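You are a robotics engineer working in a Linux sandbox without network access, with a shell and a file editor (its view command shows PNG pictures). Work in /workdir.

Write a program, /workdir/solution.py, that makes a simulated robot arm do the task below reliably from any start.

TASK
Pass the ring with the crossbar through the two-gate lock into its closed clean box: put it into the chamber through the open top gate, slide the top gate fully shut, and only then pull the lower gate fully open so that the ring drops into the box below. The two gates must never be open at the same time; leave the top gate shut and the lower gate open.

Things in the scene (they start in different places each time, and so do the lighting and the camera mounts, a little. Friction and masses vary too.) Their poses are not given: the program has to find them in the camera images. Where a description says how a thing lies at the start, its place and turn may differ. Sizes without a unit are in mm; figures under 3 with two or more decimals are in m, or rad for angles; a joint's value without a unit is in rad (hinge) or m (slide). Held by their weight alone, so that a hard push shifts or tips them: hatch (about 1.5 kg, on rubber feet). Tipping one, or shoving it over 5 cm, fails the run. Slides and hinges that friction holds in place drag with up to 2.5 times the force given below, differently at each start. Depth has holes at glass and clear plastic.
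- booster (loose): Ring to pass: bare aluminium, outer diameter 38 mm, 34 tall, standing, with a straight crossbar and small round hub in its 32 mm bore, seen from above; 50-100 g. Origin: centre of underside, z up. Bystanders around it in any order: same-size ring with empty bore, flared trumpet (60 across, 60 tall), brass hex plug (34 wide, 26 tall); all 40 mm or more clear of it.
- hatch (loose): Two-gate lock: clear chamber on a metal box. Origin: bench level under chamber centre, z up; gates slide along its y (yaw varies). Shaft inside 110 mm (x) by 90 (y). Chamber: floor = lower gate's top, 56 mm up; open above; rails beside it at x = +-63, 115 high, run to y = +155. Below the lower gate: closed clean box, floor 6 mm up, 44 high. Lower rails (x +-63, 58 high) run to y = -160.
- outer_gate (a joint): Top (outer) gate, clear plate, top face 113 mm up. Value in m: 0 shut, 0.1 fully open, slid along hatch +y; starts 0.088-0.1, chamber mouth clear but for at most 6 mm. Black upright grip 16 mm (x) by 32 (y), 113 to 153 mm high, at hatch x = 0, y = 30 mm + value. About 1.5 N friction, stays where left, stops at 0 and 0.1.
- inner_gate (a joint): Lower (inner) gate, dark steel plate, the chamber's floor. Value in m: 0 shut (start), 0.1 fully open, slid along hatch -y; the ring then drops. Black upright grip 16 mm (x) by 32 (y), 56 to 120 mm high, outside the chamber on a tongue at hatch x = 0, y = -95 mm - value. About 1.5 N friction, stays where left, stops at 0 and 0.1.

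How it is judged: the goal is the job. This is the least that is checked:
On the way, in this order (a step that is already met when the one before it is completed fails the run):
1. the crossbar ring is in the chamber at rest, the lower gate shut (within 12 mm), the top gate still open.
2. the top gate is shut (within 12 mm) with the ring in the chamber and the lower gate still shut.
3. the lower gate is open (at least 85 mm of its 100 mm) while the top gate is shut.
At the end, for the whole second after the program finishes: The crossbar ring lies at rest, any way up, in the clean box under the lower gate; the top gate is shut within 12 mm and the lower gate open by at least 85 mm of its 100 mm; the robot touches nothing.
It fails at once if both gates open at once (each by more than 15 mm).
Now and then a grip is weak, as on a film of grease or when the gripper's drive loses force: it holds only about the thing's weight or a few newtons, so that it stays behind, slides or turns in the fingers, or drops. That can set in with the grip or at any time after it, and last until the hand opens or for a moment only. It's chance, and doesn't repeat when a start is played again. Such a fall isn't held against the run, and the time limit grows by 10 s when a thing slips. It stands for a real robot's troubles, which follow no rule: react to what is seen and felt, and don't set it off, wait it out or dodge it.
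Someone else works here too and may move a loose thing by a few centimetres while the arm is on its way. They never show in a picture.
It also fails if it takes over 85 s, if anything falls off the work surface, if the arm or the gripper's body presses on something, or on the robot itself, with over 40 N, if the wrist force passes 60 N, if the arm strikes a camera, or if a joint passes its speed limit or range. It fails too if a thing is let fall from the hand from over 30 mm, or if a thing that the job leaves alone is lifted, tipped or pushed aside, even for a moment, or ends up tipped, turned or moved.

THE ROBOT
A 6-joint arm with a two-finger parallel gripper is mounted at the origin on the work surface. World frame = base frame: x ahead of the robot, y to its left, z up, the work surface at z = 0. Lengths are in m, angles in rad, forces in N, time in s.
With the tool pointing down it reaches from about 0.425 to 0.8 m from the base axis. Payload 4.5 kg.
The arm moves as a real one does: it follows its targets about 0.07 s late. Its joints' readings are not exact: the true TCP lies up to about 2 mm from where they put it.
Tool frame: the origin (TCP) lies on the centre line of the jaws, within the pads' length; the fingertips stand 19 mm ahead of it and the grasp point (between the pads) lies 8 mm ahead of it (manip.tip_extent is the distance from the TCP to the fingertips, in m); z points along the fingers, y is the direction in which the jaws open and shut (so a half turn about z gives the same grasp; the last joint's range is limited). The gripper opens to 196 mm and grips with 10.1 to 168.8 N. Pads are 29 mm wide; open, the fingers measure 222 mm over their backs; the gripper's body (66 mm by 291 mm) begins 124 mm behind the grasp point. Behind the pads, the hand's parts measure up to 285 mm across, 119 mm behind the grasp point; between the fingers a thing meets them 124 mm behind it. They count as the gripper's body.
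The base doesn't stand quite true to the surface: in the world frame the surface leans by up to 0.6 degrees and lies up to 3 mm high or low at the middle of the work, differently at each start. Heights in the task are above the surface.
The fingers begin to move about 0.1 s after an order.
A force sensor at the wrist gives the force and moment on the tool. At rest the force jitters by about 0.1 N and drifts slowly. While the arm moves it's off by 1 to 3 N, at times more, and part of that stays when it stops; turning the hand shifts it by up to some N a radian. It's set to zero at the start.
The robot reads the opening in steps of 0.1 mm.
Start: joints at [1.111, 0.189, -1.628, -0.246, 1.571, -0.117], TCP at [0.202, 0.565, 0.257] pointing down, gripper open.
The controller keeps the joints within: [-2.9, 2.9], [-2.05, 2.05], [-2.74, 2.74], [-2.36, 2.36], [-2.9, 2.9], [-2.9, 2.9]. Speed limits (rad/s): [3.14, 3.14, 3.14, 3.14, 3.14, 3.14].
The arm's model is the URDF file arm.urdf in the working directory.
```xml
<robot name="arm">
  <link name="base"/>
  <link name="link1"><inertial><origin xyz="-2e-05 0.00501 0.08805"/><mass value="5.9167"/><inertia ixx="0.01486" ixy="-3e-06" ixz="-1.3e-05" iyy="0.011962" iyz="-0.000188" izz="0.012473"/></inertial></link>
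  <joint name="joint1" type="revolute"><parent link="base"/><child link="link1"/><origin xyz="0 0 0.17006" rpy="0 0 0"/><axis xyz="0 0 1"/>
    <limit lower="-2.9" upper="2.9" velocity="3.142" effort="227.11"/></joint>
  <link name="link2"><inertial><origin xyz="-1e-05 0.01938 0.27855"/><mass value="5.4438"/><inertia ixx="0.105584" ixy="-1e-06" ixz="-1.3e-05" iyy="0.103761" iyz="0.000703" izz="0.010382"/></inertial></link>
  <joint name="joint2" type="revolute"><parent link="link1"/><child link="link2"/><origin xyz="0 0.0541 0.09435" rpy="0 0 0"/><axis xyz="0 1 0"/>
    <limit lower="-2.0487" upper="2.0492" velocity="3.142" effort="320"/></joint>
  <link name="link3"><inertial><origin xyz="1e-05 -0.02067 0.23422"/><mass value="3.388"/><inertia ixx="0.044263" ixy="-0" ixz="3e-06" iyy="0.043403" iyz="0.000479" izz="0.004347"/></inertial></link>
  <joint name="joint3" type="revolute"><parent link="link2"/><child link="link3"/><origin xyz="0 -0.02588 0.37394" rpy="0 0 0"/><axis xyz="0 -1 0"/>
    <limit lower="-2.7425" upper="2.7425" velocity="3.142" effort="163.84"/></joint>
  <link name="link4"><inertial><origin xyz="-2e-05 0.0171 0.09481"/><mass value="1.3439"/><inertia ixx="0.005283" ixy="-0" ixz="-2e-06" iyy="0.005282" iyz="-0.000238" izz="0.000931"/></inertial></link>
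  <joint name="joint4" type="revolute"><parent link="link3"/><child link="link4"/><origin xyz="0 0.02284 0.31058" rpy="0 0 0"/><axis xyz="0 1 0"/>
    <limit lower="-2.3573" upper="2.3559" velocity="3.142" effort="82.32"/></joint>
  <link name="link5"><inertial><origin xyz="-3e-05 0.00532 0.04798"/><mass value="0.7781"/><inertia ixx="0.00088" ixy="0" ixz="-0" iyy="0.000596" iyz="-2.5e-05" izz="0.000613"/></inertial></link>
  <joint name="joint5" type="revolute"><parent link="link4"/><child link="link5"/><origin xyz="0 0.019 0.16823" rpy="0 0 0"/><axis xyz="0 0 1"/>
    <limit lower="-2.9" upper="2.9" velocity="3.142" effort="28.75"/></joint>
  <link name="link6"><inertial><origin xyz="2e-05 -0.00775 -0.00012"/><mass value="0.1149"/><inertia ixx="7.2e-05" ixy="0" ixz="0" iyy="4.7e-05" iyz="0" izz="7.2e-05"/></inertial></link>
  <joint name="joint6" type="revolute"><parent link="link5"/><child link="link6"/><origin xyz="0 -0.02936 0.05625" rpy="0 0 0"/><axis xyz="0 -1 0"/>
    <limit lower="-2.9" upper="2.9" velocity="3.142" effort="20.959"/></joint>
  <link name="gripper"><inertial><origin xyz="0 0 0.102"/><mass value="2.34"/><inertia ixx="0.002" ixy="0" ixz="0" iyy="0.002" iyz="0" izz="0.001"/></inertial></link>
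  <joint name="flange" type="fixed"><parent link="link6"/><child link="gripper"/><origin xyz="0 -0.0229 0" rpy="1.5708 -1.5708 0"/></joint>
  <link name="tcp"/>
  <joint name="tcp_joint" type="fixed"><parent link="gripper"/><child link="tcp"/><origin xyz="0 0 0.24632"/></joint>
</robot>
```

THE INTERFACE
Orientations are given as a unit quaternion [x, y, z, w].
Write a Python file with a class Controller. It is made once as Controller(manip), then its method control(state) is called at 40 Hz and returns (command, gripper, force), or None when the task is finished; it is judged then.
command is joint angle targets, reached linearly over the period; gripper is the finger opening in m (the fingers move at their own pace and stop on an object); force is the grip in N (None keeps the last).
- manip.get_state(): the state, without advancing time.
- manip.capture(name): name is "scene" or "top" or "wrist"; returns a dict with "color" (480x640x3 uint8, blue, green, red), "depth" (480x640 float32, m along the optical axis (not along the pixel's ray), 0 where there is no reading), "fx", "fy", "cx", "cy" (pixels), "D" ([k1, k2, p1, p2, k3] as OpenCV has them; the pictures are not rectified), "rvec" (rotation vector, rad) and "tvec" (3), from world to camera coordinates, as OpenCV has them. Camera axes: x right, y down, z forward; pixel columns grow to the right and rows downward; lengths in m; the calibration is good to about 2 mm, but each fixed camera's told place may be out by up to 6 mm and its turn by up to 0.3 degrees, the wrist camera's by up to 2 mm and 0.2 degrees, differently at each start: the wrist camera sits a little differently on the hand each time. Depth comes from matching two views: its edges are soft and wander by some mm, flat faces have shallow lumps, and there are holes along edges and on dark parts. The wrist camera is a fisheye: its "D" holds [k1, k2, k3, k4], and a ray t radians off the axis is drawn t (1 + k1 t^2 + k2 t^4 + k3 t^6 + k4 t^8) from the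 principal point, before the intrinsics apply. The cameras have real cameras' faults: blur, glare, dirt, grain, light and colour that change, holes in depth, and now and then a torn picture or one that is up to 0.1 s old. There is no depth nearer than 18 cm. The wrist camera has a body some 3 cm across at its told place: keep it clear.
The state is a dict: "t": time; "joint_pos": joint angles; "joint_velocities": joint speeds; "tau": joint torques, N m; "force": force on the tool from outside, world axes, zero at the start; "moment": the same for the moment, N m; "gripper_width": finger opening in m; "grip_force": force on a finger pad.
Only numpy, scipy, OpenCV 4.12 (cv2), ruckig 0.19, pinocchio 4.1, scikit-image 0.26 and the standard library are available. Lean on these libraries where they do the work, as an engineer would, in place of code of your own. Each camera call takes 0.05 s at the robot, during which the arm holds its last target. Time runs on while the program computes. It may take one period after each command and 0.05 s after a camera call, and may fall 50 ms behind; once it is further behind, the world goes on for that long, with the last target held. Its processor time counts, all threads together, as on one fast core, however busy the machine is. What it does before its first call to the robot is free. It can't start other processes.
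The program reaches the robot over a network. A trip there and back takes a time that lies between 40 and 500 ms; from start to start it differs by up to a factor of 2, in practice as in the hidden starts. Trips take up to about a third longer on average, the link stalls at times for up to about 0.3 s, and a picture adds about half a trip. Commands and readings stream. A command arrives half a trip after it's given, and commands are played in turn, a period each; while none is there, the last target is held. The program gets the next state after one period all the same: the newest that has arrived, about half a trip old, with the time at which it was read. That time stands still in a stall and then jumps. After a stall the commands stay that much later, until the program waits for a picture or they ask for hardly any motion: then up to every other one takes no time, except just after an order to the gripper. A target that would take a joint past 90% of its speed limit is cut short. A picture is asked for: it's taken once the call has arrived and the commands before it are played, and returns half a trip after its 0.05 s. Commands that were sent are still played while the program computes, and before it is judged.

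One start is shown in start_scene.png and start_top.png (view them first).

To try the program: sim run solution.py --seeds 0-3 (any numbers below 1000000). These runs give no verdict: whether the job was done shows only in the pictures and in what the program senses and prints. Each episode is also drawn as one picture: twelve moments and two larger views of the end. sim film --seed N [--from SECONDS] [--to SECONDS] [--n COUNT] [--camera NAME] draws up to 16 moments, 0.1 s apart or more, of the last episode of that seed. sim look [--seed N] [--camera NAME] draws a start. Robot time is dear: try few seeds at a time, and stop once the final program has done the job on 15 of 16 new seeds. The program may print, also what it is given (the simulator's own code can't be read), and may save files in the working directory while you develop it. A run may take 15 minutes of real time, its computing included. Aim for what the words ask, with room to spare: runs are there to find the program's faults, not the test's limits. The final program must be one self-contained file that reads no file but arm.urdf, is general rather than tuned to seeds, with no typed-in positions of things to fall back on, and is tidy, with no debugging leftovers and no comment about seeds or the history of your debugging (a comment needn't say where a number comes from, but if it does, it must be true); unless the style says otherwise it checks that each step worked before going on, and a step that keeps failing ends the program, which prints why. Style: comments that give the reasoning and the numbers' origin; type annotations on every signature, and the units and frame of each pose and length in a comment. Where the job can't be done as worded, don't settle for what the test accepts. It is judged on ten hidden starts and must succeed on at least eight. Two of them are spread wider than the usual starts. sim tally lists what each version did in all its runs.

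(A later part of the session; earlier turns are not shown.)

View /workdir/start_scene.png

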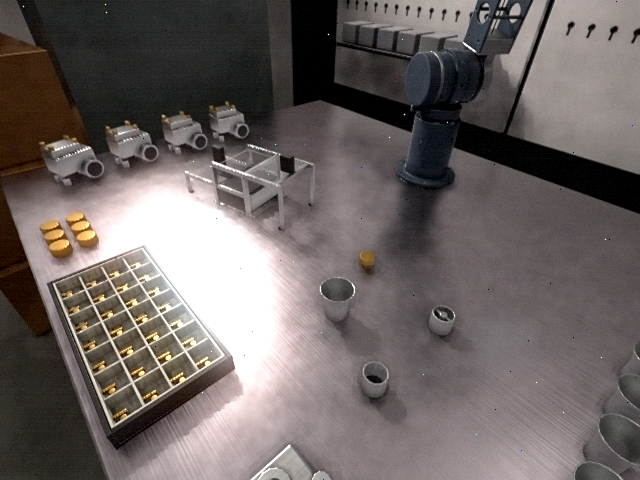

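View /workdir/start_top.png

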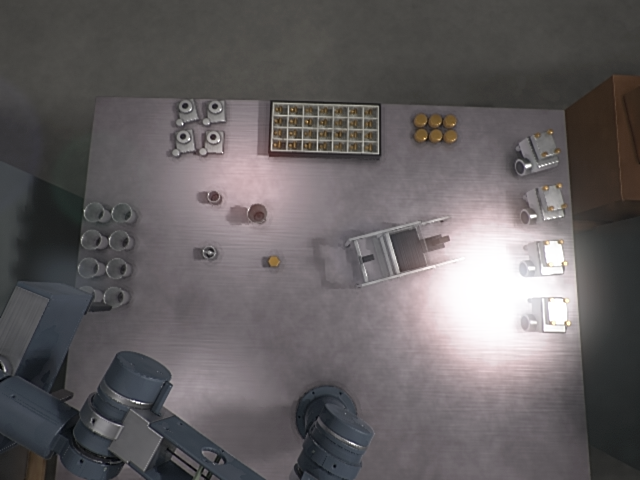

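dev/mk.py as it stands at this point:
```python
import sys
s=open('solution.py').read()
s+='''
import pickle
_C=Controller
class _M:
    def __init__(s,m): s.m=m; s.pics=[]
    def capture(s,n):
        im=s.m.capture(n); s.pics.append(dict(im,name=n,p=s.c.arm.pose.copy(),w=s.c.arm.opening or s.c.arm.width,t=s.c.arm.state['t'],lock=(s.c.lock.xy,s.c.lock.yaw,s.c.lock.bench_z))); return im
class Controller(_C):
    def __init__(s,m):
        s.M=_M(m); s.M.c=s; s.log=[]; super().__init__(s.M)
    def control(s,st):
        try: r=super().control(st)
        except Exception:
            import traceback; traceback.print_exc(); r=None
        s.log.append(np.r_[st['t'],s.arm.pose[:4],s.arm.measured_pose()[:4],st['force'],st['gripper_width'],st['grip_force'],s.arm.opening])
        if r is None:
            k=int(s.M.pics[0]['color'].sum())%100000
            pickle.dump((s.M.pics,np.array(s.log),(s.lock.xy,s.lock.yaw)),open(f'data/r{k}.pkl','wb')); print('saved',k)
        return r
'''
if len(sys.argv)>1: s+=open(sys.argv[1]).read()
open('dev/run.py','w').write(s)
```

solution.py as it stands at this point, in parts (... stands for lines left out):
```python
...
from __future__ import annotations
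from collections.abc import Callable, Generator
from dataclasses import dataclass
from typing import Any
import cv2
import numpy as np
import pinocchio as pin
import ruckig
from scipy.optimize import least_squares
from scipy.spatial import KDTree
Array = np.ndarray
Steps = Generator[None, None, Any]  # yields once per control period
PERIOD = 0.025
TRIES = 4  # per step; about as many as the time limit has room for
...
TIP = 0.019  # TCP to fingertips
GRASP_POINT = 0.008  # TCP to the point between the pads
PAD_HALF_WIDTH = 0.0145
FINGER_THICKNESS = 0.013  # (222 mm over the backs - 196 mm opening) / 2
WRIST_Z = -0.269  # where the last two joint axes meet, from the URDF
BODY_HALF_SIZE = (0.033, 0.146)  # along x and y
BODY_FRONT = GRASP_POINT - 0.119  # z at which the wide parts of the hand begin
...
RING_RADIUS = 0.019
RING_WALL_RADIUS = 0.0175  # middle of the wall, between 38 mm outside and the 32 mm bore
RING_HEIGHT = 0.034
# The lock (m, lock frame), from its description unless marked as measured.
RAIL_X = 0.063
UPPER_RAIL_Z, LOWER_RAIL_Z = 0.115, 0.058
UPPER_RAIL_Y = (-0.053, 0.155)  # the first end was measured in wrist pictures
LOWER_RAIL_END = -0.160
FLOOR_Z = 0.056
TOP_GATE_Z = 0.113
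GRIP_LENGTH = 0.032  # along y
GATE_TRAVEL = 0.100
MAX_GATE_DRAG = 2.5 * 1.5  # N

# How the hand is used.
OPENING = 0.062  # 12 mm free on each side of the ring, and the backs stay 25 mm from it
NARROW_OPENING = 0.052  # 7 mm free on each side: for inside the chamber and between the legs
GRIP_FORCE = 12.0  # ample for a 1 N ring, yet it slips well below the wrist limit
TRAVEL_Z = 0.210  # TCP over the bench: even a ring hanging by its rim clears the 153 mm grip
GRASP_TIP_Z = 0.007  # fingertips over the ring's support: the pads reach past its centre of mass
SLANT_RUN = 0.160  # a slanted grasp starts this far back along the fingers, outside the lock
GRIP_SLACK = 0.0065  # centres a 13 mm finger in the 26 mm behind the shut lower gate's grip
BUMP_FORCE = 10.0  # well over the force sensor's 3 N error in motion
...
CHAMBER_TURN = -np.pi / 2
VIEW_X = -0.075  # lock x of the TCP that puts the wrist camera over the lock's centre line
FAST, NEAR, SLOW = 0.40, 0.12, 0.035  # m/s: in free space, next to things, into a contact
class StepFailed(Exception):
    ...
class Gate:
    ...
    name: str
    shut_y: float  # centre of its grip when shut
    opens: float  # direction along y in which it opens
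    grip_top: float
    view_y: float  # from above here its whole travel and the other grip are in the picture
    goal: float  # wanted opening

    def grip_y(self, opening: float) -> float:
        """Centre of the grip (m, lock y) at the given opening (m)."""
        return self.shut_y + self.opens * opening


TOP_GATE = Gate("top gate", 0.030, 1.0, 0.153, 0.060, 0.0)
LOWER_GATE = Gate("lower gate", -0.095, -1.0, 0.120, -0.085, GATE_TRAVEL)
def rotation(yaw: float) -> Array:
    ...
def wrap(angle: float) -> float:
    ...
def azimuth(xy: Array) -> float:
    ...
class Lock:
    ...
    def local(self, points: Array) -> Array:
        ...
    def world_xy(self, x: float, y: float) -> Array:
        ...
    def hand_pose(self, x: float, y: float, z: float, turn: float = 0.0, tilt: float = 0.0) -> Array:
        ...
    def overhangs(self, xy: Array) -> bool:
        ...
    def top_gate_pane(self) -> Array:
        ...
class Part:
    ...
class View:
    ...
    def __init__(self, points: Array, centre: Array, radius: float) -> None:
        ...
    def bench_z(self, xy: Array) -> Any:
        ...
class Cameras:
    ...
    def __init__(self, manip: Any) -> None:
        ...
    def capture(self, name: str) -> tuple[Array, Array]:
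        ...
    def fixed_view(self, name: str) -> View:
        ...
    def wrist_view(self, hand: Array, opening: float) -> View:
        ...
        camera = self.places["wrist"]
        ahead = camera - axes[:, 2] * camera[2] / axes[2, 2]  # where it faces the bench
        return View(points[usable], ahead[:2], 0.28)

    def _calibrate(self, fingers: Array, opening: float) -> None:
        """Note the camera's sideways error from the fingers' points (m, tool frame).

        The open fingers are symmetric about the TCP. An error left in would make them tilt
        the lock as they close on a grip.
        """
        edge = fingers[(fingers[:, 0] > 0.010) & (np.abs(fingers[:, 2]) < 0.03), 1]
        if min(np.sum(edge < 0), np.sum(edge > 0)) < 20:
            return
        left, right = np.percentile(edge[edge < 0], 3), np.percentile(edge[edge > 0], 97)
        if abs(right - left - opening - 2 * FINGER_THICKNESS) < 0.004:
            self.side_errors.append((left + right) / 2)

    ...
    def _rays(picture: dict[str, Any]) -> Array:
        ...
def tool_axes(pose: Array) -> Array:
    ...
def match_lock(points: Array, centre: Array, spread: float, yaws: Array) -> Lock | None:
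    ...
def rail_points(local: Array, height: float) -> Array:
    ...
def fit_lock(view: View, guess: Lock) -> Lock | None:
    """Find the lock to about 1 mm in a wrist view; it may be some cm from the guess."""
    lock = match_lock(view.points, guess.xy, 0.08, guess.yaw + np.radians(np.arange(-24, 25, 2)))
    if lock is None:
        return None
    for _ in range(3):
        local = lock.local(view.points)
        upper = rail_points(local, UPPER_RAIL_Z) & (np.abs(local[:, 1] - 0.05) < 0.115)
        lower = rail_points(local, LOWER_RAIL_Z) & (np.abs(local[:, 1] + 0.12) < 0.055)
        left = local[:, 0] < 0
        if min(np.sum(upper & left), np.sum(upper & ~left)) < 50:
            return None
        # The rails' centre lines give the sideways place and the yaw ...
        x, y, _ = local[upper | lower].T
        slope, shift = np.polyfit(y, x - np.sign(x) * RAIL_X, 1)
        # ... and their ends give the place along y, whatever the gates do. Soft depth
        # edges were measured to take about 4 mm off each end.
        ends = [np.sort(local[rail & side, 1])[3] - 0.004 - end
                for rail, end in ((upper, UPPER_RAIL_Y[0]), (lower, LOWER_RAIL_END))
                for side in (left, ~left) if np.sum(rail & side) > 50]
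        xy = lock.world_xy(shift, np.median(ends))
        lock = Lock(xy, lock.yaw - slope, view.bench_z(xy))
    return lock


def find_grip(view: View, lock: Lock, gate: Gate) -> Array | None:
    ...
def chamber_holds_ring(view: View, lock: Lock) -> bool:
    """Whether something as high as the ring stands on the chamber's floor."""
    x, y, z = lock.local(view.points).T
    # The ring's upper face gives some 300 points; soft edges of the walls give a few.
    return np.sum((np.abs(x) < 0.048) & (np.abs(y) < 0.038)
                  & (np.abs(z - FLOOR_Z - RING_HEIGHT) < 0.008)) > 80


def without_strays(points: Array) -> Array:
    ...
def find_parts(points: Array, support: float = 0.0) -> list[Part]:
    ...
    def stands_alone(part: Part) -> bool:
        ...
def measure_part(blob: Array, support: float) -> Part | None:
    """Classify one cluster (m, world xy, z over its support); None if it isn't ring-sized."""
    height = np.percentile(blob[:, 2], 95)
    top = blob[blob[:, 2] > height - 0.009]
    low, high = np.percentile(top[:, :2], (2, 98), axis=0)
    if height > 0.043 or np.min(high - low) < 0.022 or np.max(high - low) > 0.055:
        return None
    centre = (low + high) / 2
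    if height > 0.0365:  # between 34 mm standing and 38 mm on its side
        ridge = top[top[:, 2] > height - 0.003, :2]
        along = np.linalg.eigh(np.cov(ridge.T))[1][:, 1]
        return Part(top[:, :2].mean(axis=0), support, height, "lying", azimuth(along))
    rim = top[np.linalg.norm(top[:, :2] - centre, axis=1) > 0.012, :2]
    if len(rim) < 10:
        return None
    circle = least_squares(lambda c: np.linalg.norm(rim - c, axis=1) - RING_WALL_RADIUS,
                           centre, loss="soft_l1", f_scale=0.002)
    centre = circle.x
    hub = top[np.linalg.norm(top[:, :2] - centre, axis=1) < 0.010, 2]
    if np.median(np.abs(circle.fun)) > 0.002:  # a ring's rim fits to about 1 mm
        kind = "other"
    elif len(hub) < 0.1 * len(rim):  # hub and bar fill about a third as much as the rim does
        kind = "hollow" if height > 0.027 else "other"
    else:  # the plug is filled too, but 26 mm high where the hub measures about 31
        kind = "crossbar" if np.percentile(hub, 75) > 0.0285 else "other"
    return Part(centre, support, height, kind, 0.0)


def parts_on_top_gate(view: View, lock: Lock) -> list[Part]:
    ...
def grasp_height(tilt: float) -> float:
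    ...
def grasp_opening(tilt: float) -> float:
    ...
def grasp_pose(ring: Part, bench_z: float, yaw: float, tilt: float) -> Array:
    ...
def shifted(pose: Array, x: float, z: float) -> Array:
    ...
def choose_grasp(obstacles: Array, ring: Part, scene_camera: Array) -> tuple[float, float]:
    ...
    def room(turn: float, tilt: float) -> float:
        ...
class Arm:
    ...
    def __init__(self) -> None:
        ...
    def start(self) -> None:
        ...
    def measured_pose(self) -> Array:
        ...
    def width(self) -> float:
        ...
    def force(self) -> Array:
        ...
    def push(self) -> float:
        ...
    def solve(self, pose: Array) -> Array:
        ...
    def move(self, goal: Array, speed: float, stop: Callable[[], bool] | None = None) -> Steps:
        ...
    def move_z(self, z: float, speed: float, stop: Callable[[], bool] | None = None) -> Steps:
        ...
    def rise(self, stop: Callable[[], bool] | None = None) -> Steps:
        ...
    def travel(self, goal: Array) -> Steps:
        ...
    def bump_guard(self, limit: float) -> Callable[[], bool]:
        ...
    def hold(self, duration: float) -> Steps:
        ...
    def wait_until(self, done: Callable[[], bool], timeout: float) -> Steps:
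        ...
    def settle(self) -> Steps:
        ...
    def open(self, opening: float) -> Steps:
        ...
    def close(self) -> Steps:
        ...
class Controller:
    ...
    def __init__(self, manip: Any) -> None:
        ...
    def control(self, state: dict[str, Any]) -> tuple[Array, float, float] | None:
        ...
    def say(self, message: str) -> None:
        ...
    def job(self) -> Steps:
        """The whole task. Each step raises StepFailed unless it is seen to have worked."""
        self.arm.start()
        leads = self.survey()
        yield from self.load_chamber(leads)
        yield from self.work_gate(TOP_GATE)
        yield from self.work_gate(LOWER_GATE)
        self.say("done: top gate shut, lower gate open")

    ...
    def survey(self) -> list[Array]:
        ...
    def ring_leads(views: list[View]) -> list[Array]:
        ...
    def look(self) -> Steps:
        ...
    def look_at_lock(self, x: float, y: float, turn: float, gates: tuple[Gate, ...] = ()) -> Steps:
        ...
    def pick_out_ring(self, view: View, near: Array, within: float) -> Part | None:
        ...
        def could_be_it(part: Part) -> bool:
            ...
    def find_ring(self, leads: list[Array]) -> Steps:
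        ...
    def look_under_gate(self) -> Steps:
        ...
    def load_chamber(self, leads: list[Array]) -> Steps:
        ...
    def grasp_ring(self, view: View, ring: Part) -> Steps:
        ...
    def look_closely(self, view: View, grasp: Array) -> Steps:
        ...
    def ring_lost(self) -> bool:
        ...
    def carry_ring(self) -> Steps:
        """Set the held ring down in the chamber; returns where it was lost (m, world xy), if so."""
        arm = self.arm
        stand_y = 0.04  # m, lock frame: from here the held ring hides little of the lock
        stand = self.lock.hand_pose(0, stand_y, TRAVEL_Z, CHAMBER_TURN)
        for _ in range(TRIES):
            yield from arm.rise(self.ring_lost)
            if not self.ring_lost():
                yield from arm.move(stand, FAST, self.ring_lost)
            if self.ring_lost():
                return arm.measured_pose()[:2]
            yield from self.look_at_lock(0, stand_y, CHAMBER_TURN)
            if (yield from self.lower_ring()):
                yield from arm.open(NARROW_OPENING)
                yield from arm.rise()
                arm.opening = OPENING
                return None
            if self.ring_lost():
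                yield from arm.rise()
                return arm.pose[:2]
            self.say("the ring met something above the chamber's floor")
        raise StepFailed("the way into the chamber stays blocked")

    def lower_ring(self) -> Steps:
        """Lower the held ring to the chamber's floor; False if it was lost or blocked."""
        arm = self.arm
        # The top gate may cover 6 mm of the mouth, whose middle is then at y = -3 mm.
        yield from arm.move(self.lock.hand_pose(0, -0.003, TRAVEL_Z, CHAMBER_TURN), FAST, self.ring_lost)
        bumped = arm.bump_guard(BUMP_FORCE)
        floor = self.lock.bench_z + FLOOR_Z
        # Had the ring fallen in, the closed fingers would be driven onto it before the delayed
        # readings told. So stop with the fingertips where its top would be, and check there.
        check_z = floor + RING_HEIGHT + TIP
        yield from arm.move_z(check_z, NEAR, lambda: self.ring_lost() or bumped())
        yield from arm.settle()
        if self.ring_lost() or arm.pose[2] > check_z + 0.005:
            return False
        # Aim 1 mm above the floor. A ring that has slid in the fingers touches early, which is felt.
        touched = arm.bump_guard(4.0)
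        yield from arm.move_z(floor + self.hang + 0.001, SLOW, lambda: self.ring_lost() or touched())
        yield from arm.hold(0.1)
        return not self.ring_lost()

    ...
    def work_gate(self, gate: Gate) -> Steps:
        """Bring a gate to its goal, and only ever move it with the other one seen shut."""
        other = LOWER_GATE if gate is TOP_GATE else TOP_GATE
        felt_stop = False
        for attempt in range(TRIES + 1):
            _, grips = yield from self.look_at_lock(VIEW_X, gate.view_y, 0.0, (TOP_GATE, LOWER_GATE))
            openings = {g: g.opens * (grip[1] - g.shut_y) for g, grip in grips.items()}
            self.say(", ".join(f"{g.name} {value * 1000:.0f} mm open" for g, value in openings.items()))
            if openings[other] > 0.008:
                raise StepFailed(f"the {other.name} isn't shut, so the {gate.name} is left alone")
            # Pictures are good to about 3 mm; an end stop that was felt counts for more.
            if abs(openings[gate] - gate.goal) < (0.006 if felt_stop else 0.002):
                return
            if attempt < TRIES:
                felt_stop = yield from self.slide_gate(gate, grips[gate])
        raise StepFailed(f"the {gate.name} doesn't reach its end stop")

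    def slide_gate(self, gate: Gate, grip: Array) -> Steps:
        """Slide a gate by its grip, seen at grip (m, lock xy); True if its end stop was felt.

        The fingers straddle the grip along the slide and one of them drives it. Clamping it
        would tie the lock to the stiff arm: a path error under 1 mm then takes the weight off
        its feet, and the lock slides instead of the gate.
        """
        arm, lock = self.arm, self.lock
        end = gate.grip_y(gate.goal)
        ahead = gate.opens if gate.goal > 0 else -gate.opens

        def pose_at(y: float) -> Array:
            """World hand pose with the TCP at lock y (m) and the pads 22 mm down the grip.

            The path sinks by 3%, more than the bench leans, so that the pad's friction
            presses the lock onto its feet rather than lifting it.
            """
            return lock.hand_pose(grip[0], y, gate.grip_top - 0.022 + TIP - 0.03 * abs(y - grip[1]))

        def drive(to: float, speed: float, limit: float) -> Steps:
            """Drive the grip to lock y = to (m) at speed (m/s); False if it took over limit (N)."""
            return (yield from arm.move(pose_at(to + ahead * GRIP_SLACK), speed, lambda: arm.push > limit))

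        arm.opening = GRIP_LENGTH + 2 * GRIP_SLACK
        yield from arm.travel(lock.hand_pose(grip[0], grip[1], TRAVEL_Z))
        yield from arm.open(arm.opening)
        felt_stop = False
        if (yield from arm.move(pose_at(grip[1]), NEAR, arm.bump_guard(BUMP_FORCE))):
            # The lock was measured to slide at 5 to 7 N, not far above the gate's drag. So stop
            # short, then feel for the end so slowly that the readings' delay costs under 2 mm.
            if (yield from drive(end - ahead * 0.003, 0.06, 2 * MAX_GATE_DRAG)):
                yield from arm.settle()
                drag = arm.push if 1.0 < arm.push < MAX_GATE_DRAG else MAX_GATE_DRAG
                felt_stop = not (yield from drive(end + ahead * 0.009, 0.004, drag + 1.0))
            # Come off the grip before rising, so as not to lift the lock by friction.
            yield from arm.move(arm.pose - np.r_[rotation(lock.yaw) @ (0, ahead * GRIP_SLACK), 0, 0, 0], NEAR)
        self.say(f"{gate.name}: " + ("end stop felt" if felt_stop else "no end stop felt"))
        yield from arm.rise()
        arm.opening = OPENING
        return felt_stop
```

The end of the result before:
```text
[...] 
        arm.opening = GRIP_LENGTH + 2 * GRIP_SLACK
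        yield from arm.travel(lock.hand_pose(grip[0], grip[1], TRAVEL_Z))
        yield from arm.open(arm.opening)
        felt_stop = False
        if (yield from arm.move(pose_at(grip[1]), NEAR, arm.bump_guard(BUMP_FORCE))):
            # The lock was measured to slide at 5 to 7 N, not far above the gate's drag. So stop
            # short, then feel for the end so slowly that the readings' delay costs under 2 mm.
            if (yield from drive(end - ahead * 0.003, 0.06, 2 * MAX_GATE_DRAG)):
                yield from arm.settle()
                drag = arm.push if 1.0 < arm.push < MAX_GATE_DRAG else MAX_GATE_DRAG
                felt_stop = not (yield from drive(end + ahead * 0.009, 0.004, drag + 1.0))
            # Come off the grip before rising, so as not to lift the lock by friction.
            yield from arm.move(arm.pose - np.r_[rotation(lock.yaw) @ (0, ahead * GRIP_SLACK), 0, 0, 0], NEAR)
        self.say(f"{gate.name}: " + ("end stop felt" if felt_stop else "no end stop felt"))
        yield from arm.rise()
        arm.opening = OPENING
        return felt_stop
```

```bash
cd /workdir; python3 - <<'E'
s=open('solution.py').read()
def r(a,b,n=1):
    global s
    assert s.count(a)==n,(a,s.count(a))
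    s=s.replace(a,b)
def between(a,b,new):
    global s
    i=s.index(a);j=s.index(b,i) if b else len(s)
    s=s[:i]+new+s[j:]
r("""An error left in would make them tilt
        the lock as they close on a grip.""","""The error, up to 2 mm, would otherwise
        use up a third of the room they have beside a grip.""")
r("OPENING = 0.062  # 12 mm free on each side of the ring, and the backs stay 25 mm from it","OPENING = 0.062  # 12 mm free on each side of the ring, the backs only 25 mm out from it")
r("# How the hand is used.","# How the hand is used (m, N).")
r("take about 4 mm off each end.","take 3 to 4 mm off each end; holes take more, so trust the longer.")
r("[3] - 0.004 - end","[3] - 0.0035 - end")
r("np.median(ends))","np.percentile(ends, 33))")
r("""gives some 300 points; soft""","""gives some 200 points; soft""");r("< 0.008)) > 80","< 0.008)) > 50")
r("height > 0.0365:","height > 0.036:")
r("""        self.say("done: top""","""        # With the lower gate out nothing can bear the ring, so it is in the box.
        self.say("done: top""")
between("        felt_stop = False\n        for attempt","    def slide_gate",'''        felt_stop, trouble = False, ""
        for attempt in range(TRIES + 1):
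            _, grips = yield from self.look_at_lock(VIEW_X, gate.view_y, 0.0, (TOP_GATE, LOWER_GATE))
            openings = {g: g.opens * (grip[1] - g.shut_y) for g, grip in grips.items()}
            self.say(", ".join(f"{g.name} {round(value * 1000)} mm open" for g, value in openings.items()))
            if abs(openings[other]) > 0.008:  # or the picture was bad: look again
                trouble = f"the {other.name} isn't seen shut, so the {gate.name} is left alone"
                continue
            # Pictures are good to about 3 mm; an end stop that was felt counts for more.
            if gate.ahead * (gate.grip_y(gate.goal) - grips[gate][1]) < (0.006 if felt_stop else 0.002):
                return
            trouble = f"the {gate.name} doesn't reach its end stop"
            if attempt < TRIES:
                felt_stop = yield from self.slide_gate(gate, grips[gate])
        raise StepFailed(trouble)

''')
r("""        end = gate.grip_y(gate.goal)
        ahead = gate.opens if gate.goal > 0 else -gate.opens
""","""        end, ahead = gate.grip_y(gate.goal), gate.ahead
""")
r('''    def grip_y(self''','''    @property
    def ahead(self) -> float:
        """The direction along lock y in which it has to go."""
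        return self.opens if self.goal > 0 else -self.opens

    def grip_y(self''')
r("measured to slide at 5 to 7 N, not far above the gate's drag. So stop\n            # short","measured to slide from about 5 N, not far above the gate's drag. So stop\n            # short")
open('solution.py','w').write(s)
E
python3 - <<'E'
import pickle,glob,numpy as np
for k in sorted(glob.glob('/workdir/data/r*.pkl')):
    p,L,(xy,yaw)=pickle.load(open(k,'rb'));ey=np.array([-np.sin(yaw),np.cos(yaw)]);y=(L[:,5:7]-xy)@ey
    m=(abs(L[:,14]-.045)<1e-6)&(L[:,7]<.16);e=np.flatnonzero(np.diff(m.astype(int))==1);o=[]
    for i in e:
        j=i+np.argmax(L[i:,13]>.2);o.append('%.1f/%.1f'%((y[i]-y[j-1])*1e3,2*np.median(L[j+10:j+40,13])))
    print(k[-10:],o)
E
sed -n 290,470p solution.py
```

```text
r12916.pkl ['6.9/3.8', '8.0/3.8']
r21944.pkl ['6.6/3.5', '7.2/2.8']
r25946.pkl ['5.8/2.6', '7.3/2.7']
r30715.pkl ['5.4/2.3', '7.6/4.1']
r69211.pkl ['7.2/3.8', '6.7/3.6']
r72050.pkl ['6.3/2.1', '6.6/3.8']
r75537.pkl ['6.1/3.4', '7.3/2.8']
r76144.pkl ['5.7/3.3', '8.4/4.0']
r84157.pkl ['1.1/2.7', '8.2/4.7', '7.3/3.5']
r85319.pkl ['5.7/3.2', '6.7/2.0']
r95209.pkl ['5.5/3.3', '8.0/2.7']
r95874.pkl []
/r9610.pkl ['6.8/3.7', '7.4/1.9']
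r96185.pkl []
r96829.pkl ['6.2/3.0', '7.2/2.9']
        _, score, _, (column, row) = cv2.minMaxLoc(cv2.matchTemplate(layers, template, cv2.TM_CCORR))
        if score > best_score:
            best, best_score = Lock(centre + (np.array([row, column]) - reach) * cell, yaw), score
    return best


def rail_points(local: Array, height: float) -> Array:
    """Mask of the lock-frame points (m) on top of the pair of rails at this height (m)."""
    return (np.abs(np.abs(local[:, 0]) - RAIL_X) < 0.008) & (np.abs(local[:, 2] - height) < 0.005)


def fit_lock(view: View, guess: Lock) -> Lock | None:
    """Find the lock to about 1 mm in a wrist view; it may be some cm from the guess."""
    lock = match_lock(view.points, guess.xy, 0.08, guess.yaw + np.radians(np.arange(-24, 25, 2)))
    if lock is None:
        return None
    for _ in range(3):
        local = lock.local(view.points)
        upper = rail_points(local, UPPER_RAIL_Z) & (np.abs(local[:, 1] - 0.05) < 0.115)
        lower = rail_points(local, LOWER_RAIL_Z) & (np.abs(local[:, 1] + 0.12) < 0.055)
        left = local[:, 0] < 0
        if min(np.sum(upper & left), np.sum(upper & ~left)) < 50:
            return None
        # The rails' centre lines give the sideways place and the yaw ...
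        x, y, _ = local[upper | lower].T
        slope, shift = np.polyfit(y, x - np.sign(x) * RAIL_X, 1)
        # ... and their ends give the place along y, whatever the gates do. Soft depth
        # edges were measured to take 3 to 4 mm off each end; holes take more, so trust the longer.
        ends = [np.sort(local[rail & side, 1])[3] - 0.0035 - end
                for rail, end in ((upper, UPPER_RAIL_Y[0]), (lower, LOWER_RAIL_END))
                for side in (left, ~left) if np.sum(rail & side) > 50]
        xy = lock.world_xy(shift, np.percentile(ends, 33))
        lock = Lock(xy, lock.yaw - slope, view.bench_z(xy))
    return lock


def find_grip(view: View, lock: Lock, gate: Gate) -> Array | None:
    """Centre (m, lock xy) of the top face of a gate's grip, or None if too little is seen."""
    local = lock.local(view.points)
    along = np.abs(local[:, 1] - gate.grip_y(GATE_TRAVEL / 2)) < GATE_TRAVEL / 2 + 0.025
    top = local[along & (np.abs(local[:, 0]) < 0.016)
                & (np.abs(local[:, 2] - gate.grip_top) < 0.004), :2]
    if len(top) < 60:
        return None
    top = top[np.abs(top[:, 1] - np.median(top[:, 1])) < 0.024]
    if len(top) < 60:
        return None
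    # The middle of the outline, unlike the mean, isn't drawn aside by holes in the face.
    low, high = np.percentile(top, (3, 97), axis=0)
    return (low + high) / 2 if high[1] - low[1] > 0.022 else None


def chamber_holds_ring(view: View, lock: Lock) -> bool:
    """Whether something as high as the ring stands on the chamber's floor."""
    x, y, z = lock.local(view.points).T
    # The ring's upper face gives some 200 points; soft edges of the walls give a few.
    return np.sum((np.abs(x) < 0.048) & (np.abs(y) < 0.038)
                  & (np.abs(z - FLOOR_Z - RING_HEIGHT) < 0.008)) > 50


def without_strays(points: Array) -> Array:
    """The points (m) that lie on a surface: depth strews lone ones behind every edge."""
    if len(points) == 0:
        return points
    neighbours = KDTree(points).query_ball_point(points, 0.005, return_length=True)
    return points[neighbours >= min(6, 0.4 * np.median(neighbours))]  # a far camera has few anywhere


def find_parts(points: Array, support: float = 0.0) -> list[Part]:
    """The ring-sized things resting at height support (m), from level-frame points (m)."""
    band = points[(points[:, 2] > support + 0.014) & (points[:, 2] < support + 0.055)] - (0, 0, support)
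    raised = without_strays(band)
    if len(raised) == 0:
        return []
    index = ((raised[:, :2] - raised[:, :2].min(axis=0)) / 0.003).astype(int)
    plan = np.zeros(index.max(axis=0) + 1, np.uint8)
    plan[tuple(index.T)] = 1
    _, labels = cv2.connectedComponents(cv2.dilate(plan, np.ones((2, 2), np.uint8)))
    label = labels[tuple(index.T)]

    def stands_alone(part: Part) -> bool:
        """A piece of something larger, such as a tray's wall, has more of it all around."""
        distance = np.linalg.norm(band[:, :2] - part.xy, axis=1)
        return np.sum(np.abs(distance - 0.033) < 0.006) < 0.25 * np.sum(distance < 0.027)

    parts = (measure_part(raised[label == i], support)
             for i in np.flatnonzero(np.bincount(label) >= 30))
    # The arm's reach, with a margin, bounds where the ring can be.
    return [part for part in parts
            if part is not None and 0.33 < np.linalg.norm(part.xy) < 0.83 and stands_alone(part)]


def measure_part(blob: Array, support: float) -> Part | None:
    """Classify one cluster (m, world xy, z over its support); None if it isn't ring-sized."""
    height = np.percentile(blob[:, 2], 95)
    top = blob[blob[:, 2] > height - 0.009]
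    low, high = np.percentile(top[:, :2], (2, 98), axis=0)
    if height > 0.043 or np.min(high - low) < 0.022 or np.max(high - low) > 0.055:
        return None
    centre = (low + high) / 2
    if height > 0.036:  # between 34 mm standing and 38 mm on its side
        ridge = top[top[:, 2] > height - 0.003, :2]
        along = np.linalg.eigh(np.cov(ridge.T))[1][:, 1]
        return Part(top[:, :2].mean(axis=0), support, height, "lying", azimuth(along))
    rim = top[np.linalg.norm(top[:, :2] - centre, axis=1) > 0.012, :2]
    if len(rim) < 10:
        return None
    circle = least_squares(lambda c: np.linalg.norm(rim - c, axis=1) - RING_WALL_RADIUS,
                           centre, loss="soft_l1", f_scale=0.002)
    centre = circle.x
    hub = top[np.linalg.norm(top[:, :2] - centre, axis=1) < 0.010, 2]
    if np.median(np.abs(circle.fun)) > 0.002:  # a ring's rim fits to about 1 mm
        kind = "other"
    elif len(hub) < 0.1 * len(rim):  # hub and bar fill about a third as much as the rim does
        kind = "hollow" if height > 0.027 else "other"
    else:  # the plug is filled too, but 26 mm high where the hub measures about 31
        kind = "crossbar" if np.percentile(hub, 75) > 0.0285 else "other"
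    return Part(centre, support, height, kind, 0.0)


def parts_on_top_gate(view: View, lock: Lock) -> list[Part]:
    """Ring-sized things on the open top gate, where a dropped ring may land."""
    x, y, _ = lock.local(view.points).T
    grip = (np.abs(x) < 0.011) & (y > TOP_GATE.grip_y(0.088) - 0.019)
    return find_parts(view.points[(np.abs(x) < 0.085) & (np.abs(y - 0.1) < 0.08) & ~grip], TOP_GATE_Z)


def grasp_height(tilt: float) -> float:
    """Height (m) of the grasp point over the ring's support, with the fingers at tilt (rad)."""
    return GRASP_TIP_Z + (TIP - GRASP_POINT) * np.cos(tilt) + PAD_HALF_WIDTH * np.sin(tilt)


def grasp_opening(tilt: float) -> float:
    """The opening (m) to come in with at tilt (rad): a slant is only used where room is short."""
    return NARROW_OPENING if tilt > 0 else OPENING


def grasp_pose(ring: Part, bench_z: float, yaw: float, tilt: float) -> Array:
    """The hand pose that holds the ring at yaw and tilt (rad), the bench being at bench_z (m)."""
    pose = np.r_[ring.xy, bench_z + ring.support + grasp_height(tilt), yaw, tilt]
    return shifted(pose, 0.0, -GRASP_POINT)


def shifted(pose: Array, x: float, z: float) -> Array:
    """A hand pose moved along its own tool x and z (m)."""
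    return pose + np.r_[tool_axes(pose) @ (x, 0, z), 0, 0]


def choose_grasp(obstacles: Array, ring: Part, scene_camera: Array) -> tuple[float, float]:
    """The yaw and tilt (rad) that leave room among level-frame points (m), upright if possible.

    scene_camera is that camera's place (m, world): it is as low as the hand's body gets high.
    """
    distance = np.linalg.norm(obstacles[:, :2] - ring.xy, axis=1)
    height = obstacles[:, 2] - ring.support
    itself = (distance < RING_RADIUS + 0.010) & (height < 0.045)
    obstacles = without_strays(obstacles[(height > 0.006) & (distance < 0.25) & ~itself])
    # Within these turns from the outward direction the wrist camera stays clear of the forearm.
    turns = np.radians(np.arange(-130, 81, 5))
    if ring.kind == "lying":  # only across the barrel or the two ends is a grasp stable
        square = (ring.axis - azimuth(ring.xy)) % (np.pi / 2) + np.pi / 2 * np.arange(-2, 1)
        turns = square[square > turns[0]]

    def room(turn: float, tilt: float) -> float:
        """The least clearance (m) of all that goes in and out along the fingers."""
        pose = grasp_pose(ring, 0.0, azimuth(ring.xy) + turn, tilt)
        wrist = [np.linalg.norm(shifted(pose, 0, WRIST_Z - run)[:2]) for run in (0, SLANT_RUN)]
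        if tilt > 0 and not 0.40 < min(wrist) < max(wrist) < 0.83:  # out of the arm's reach
            return 0.0
        tool = (obstacles - pose[:3]) @ tool_axes(pose)
        tool[:, :2] = np.abs(tool[:, :2])
        ring_x = RING_RADIUS * np.cos(tilt) + RING_HEIGHT / 2 * np.sin(tilt)
        corners = ((PAD_HALF_WIDTH, grasp_opening(tilt) / 2 + FINGER_THICKNESS, TIP),
                   (ring_x, RING_RADIUS, TIP), (*BODY_HALF_SIZE, BODY_FRONT))
        gaps = np.min([np.linalg.norm(np.maximum(tool - corner, 0), axis=1) for corner in corners], axis=0)
        camera = np.abs((scene_camera[:2] - ring.xy) @ rotation(pose[3]))
        # The nearest few points may be strays from soft depth edges.
        return min(np.partition(gaps, 4)[4] if len(gaps) > 4 else np.inf,
                   np.linalg.norm(np.maximum(camera - BODY_HALF_SIZE, 0)) - 0.04)

    options = []
```

```bash
cd /workdir; python3 - <<'E'
s=open('solution.py').read()
def r(a,b,n=1):
    global s
    assert s.count(a)==n,(a,s.count(a))
    s=s.replace(a,b)
r("""        stand_y = 0.04  # m, lock frame: from here the held ring hides little of the lock
        stand = self.lock.hand_pose(0, stand_y, TRAVEL_Z, CHAMBER_TURN)
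""","")
r("arm.move(stand, FAST, self.ring_lost)","arm.move(self.lock.hand_pose(0, MOUTH_Y, TRAVEL_Z, CHAMBER_TURN), FAST, self.ring_lost)")
r("look_at_lock(0, stand_y,","look_at_lock(0, MOUTH_Y,")
r("        # The top gate may cover 6 mm of the mouth, whose middle is then at y = -3 mm.\n","")
r("hand_pose(0, -0.003,","hand_pose(0, MOUTH_Y,")
r("TOP_GATE_Z = 0.113\n","MOUTH_Y = -0.003  # middle of the chamber's mouth when the top gate covers 6 mm of it\nTOP_GATE_Z = 0.113\n")
r("""                yield from arm.move(self.lock.hand_pose(0, MOUTH_Y, TRAVEL_Z, CHAMBER_TURN), FAST, self.ring_lost)
""","""                above = self.lock.hand_pose(0, MOUTH_Y, TRAVEL_Z, CHAMBER_TURN)
                yield from arm.move(above, FAST, self.ring_lost)
""")
open('solution.py','w').write(s)
E
sed -i 's/abs(l\[0\])<.05 and l\[1\]<.165/abs(l[0])<.08 and l[1]<.205/' dev/drop.txt; python3 dev/mk.py dev/drop.txt; echo 3 > dev/mode; sim run dev/run.py --seeds 14; echo 1 > dev/mode; sim run dev/run.py --seeds 11;  echo 1 > dev/mode; sim run dev/run.py --seeds 16
```

```text
seed 14: ran (33.27 s, 0.53 s of it while the program computed)
  peaks (forces smoothed over 0.04 s; joint_speed as a share of its limit): {'wrist_N': 11.88, 'joint_speed': 0.46}
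  printed:
      6.6 s  holding the ring at [0.493 0.453]
    DROP mode 3 10.9333 [ 4.61533104e-17 -3.00000000e-03  1.49137009e-01]
     12.4 s  the ring slipped out of the hand
     14.8 s  the ring is in the chamber
     15.5 s  top gate 93 mm open, lower gate 0 mm open
     21.1 s  top gate: end stop felt
     22.8 s  top gate -1 mm open, lower gate 0 mm open
     24.2 s  top gate -2 mm open, lower gate -1 mm open
     29.9 s  lower gate: end stop felt
     31.7 s  top gate -2 mm open, lower gate 98 mm open
     31.7 s  done: top gate shut, lower gate open
    saved 63651
seed 14 drawn, picture: /workdir/pics/film_24_14.png
1 run
seed 11: ran (48.53 s, 0.83 s of it while the program computed)
  peaks (forces smoothed over 0.04 s; joint_speed as a share of its limit): {'wrist_N': 10.31, 'joint_speed': 0.5}
  printed:
      7.2 s  holding the ring at [0.537 0.415]
    DROP mode 1 9.375 [-0.04131042  0.20388651  0.21      ]
     10.2 s  the ring slipped out of the hand
     20.9 s  holding the ring at [0.499 0.044]
     29.3 s  the ring is in the chamber
     30.2 s  top gate 88 mm open, lower gate -1 mm open
     36.0 s  top gate: end stop felt
     37.5 s  top gate 0 mm open, lower gate -1 mm open
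     39.0 s  top gate -2 mm open, lower gate 0 mm open
     44.9 s  lower gate: end stop felt
     46.8 s  top gate -2 mm open, lower gate 98 mm open
     46.8 s  done: top gate shut, lower gate open
    saved 12916
seed 11 drawn, picture: /workdir/pics/film_25_11.png
1 run
seed 16: ran (45.27 s, 1.15 s of it while the program computed)
  peaks (forces smoothed over 0.04 s; joint_speed as a share of its limit): {'wrist_N': 19.34, 'joint_speed': 0.45}; upsets: ['booster was moved 20 mm at 2.3 s']
  printed:
      7.2 s  holding the ring at [0.607 0.259]
    DROP mode 1 8.9333 [0.07697105 0.18081764 0.21      ]
      9.7 s  the ring slipped out of the hand
     18.0 s  holding the ring at [0.475 0.051]
     26.3 s  the ring is in the chamber
     27.1 s  top gate 94 mm open, lower gate 1 mm open
     32.8 s  top gate: end stop felt
     34.3 s  top gate -1 mm open, lower gate 0 mm open
     35.7 s  top gate -2 mm open, lower gate 0 mm open
     41.7 s  lower gate: end stop felt
     43.6 s  top gate -2 mm open, lower gate 99 mm open
     43.6 s  done: top gate shut, lower gate open
    saved 6635
seed 16 drawn, picture: /workdir/pics/film_26_16.png
1 run
```

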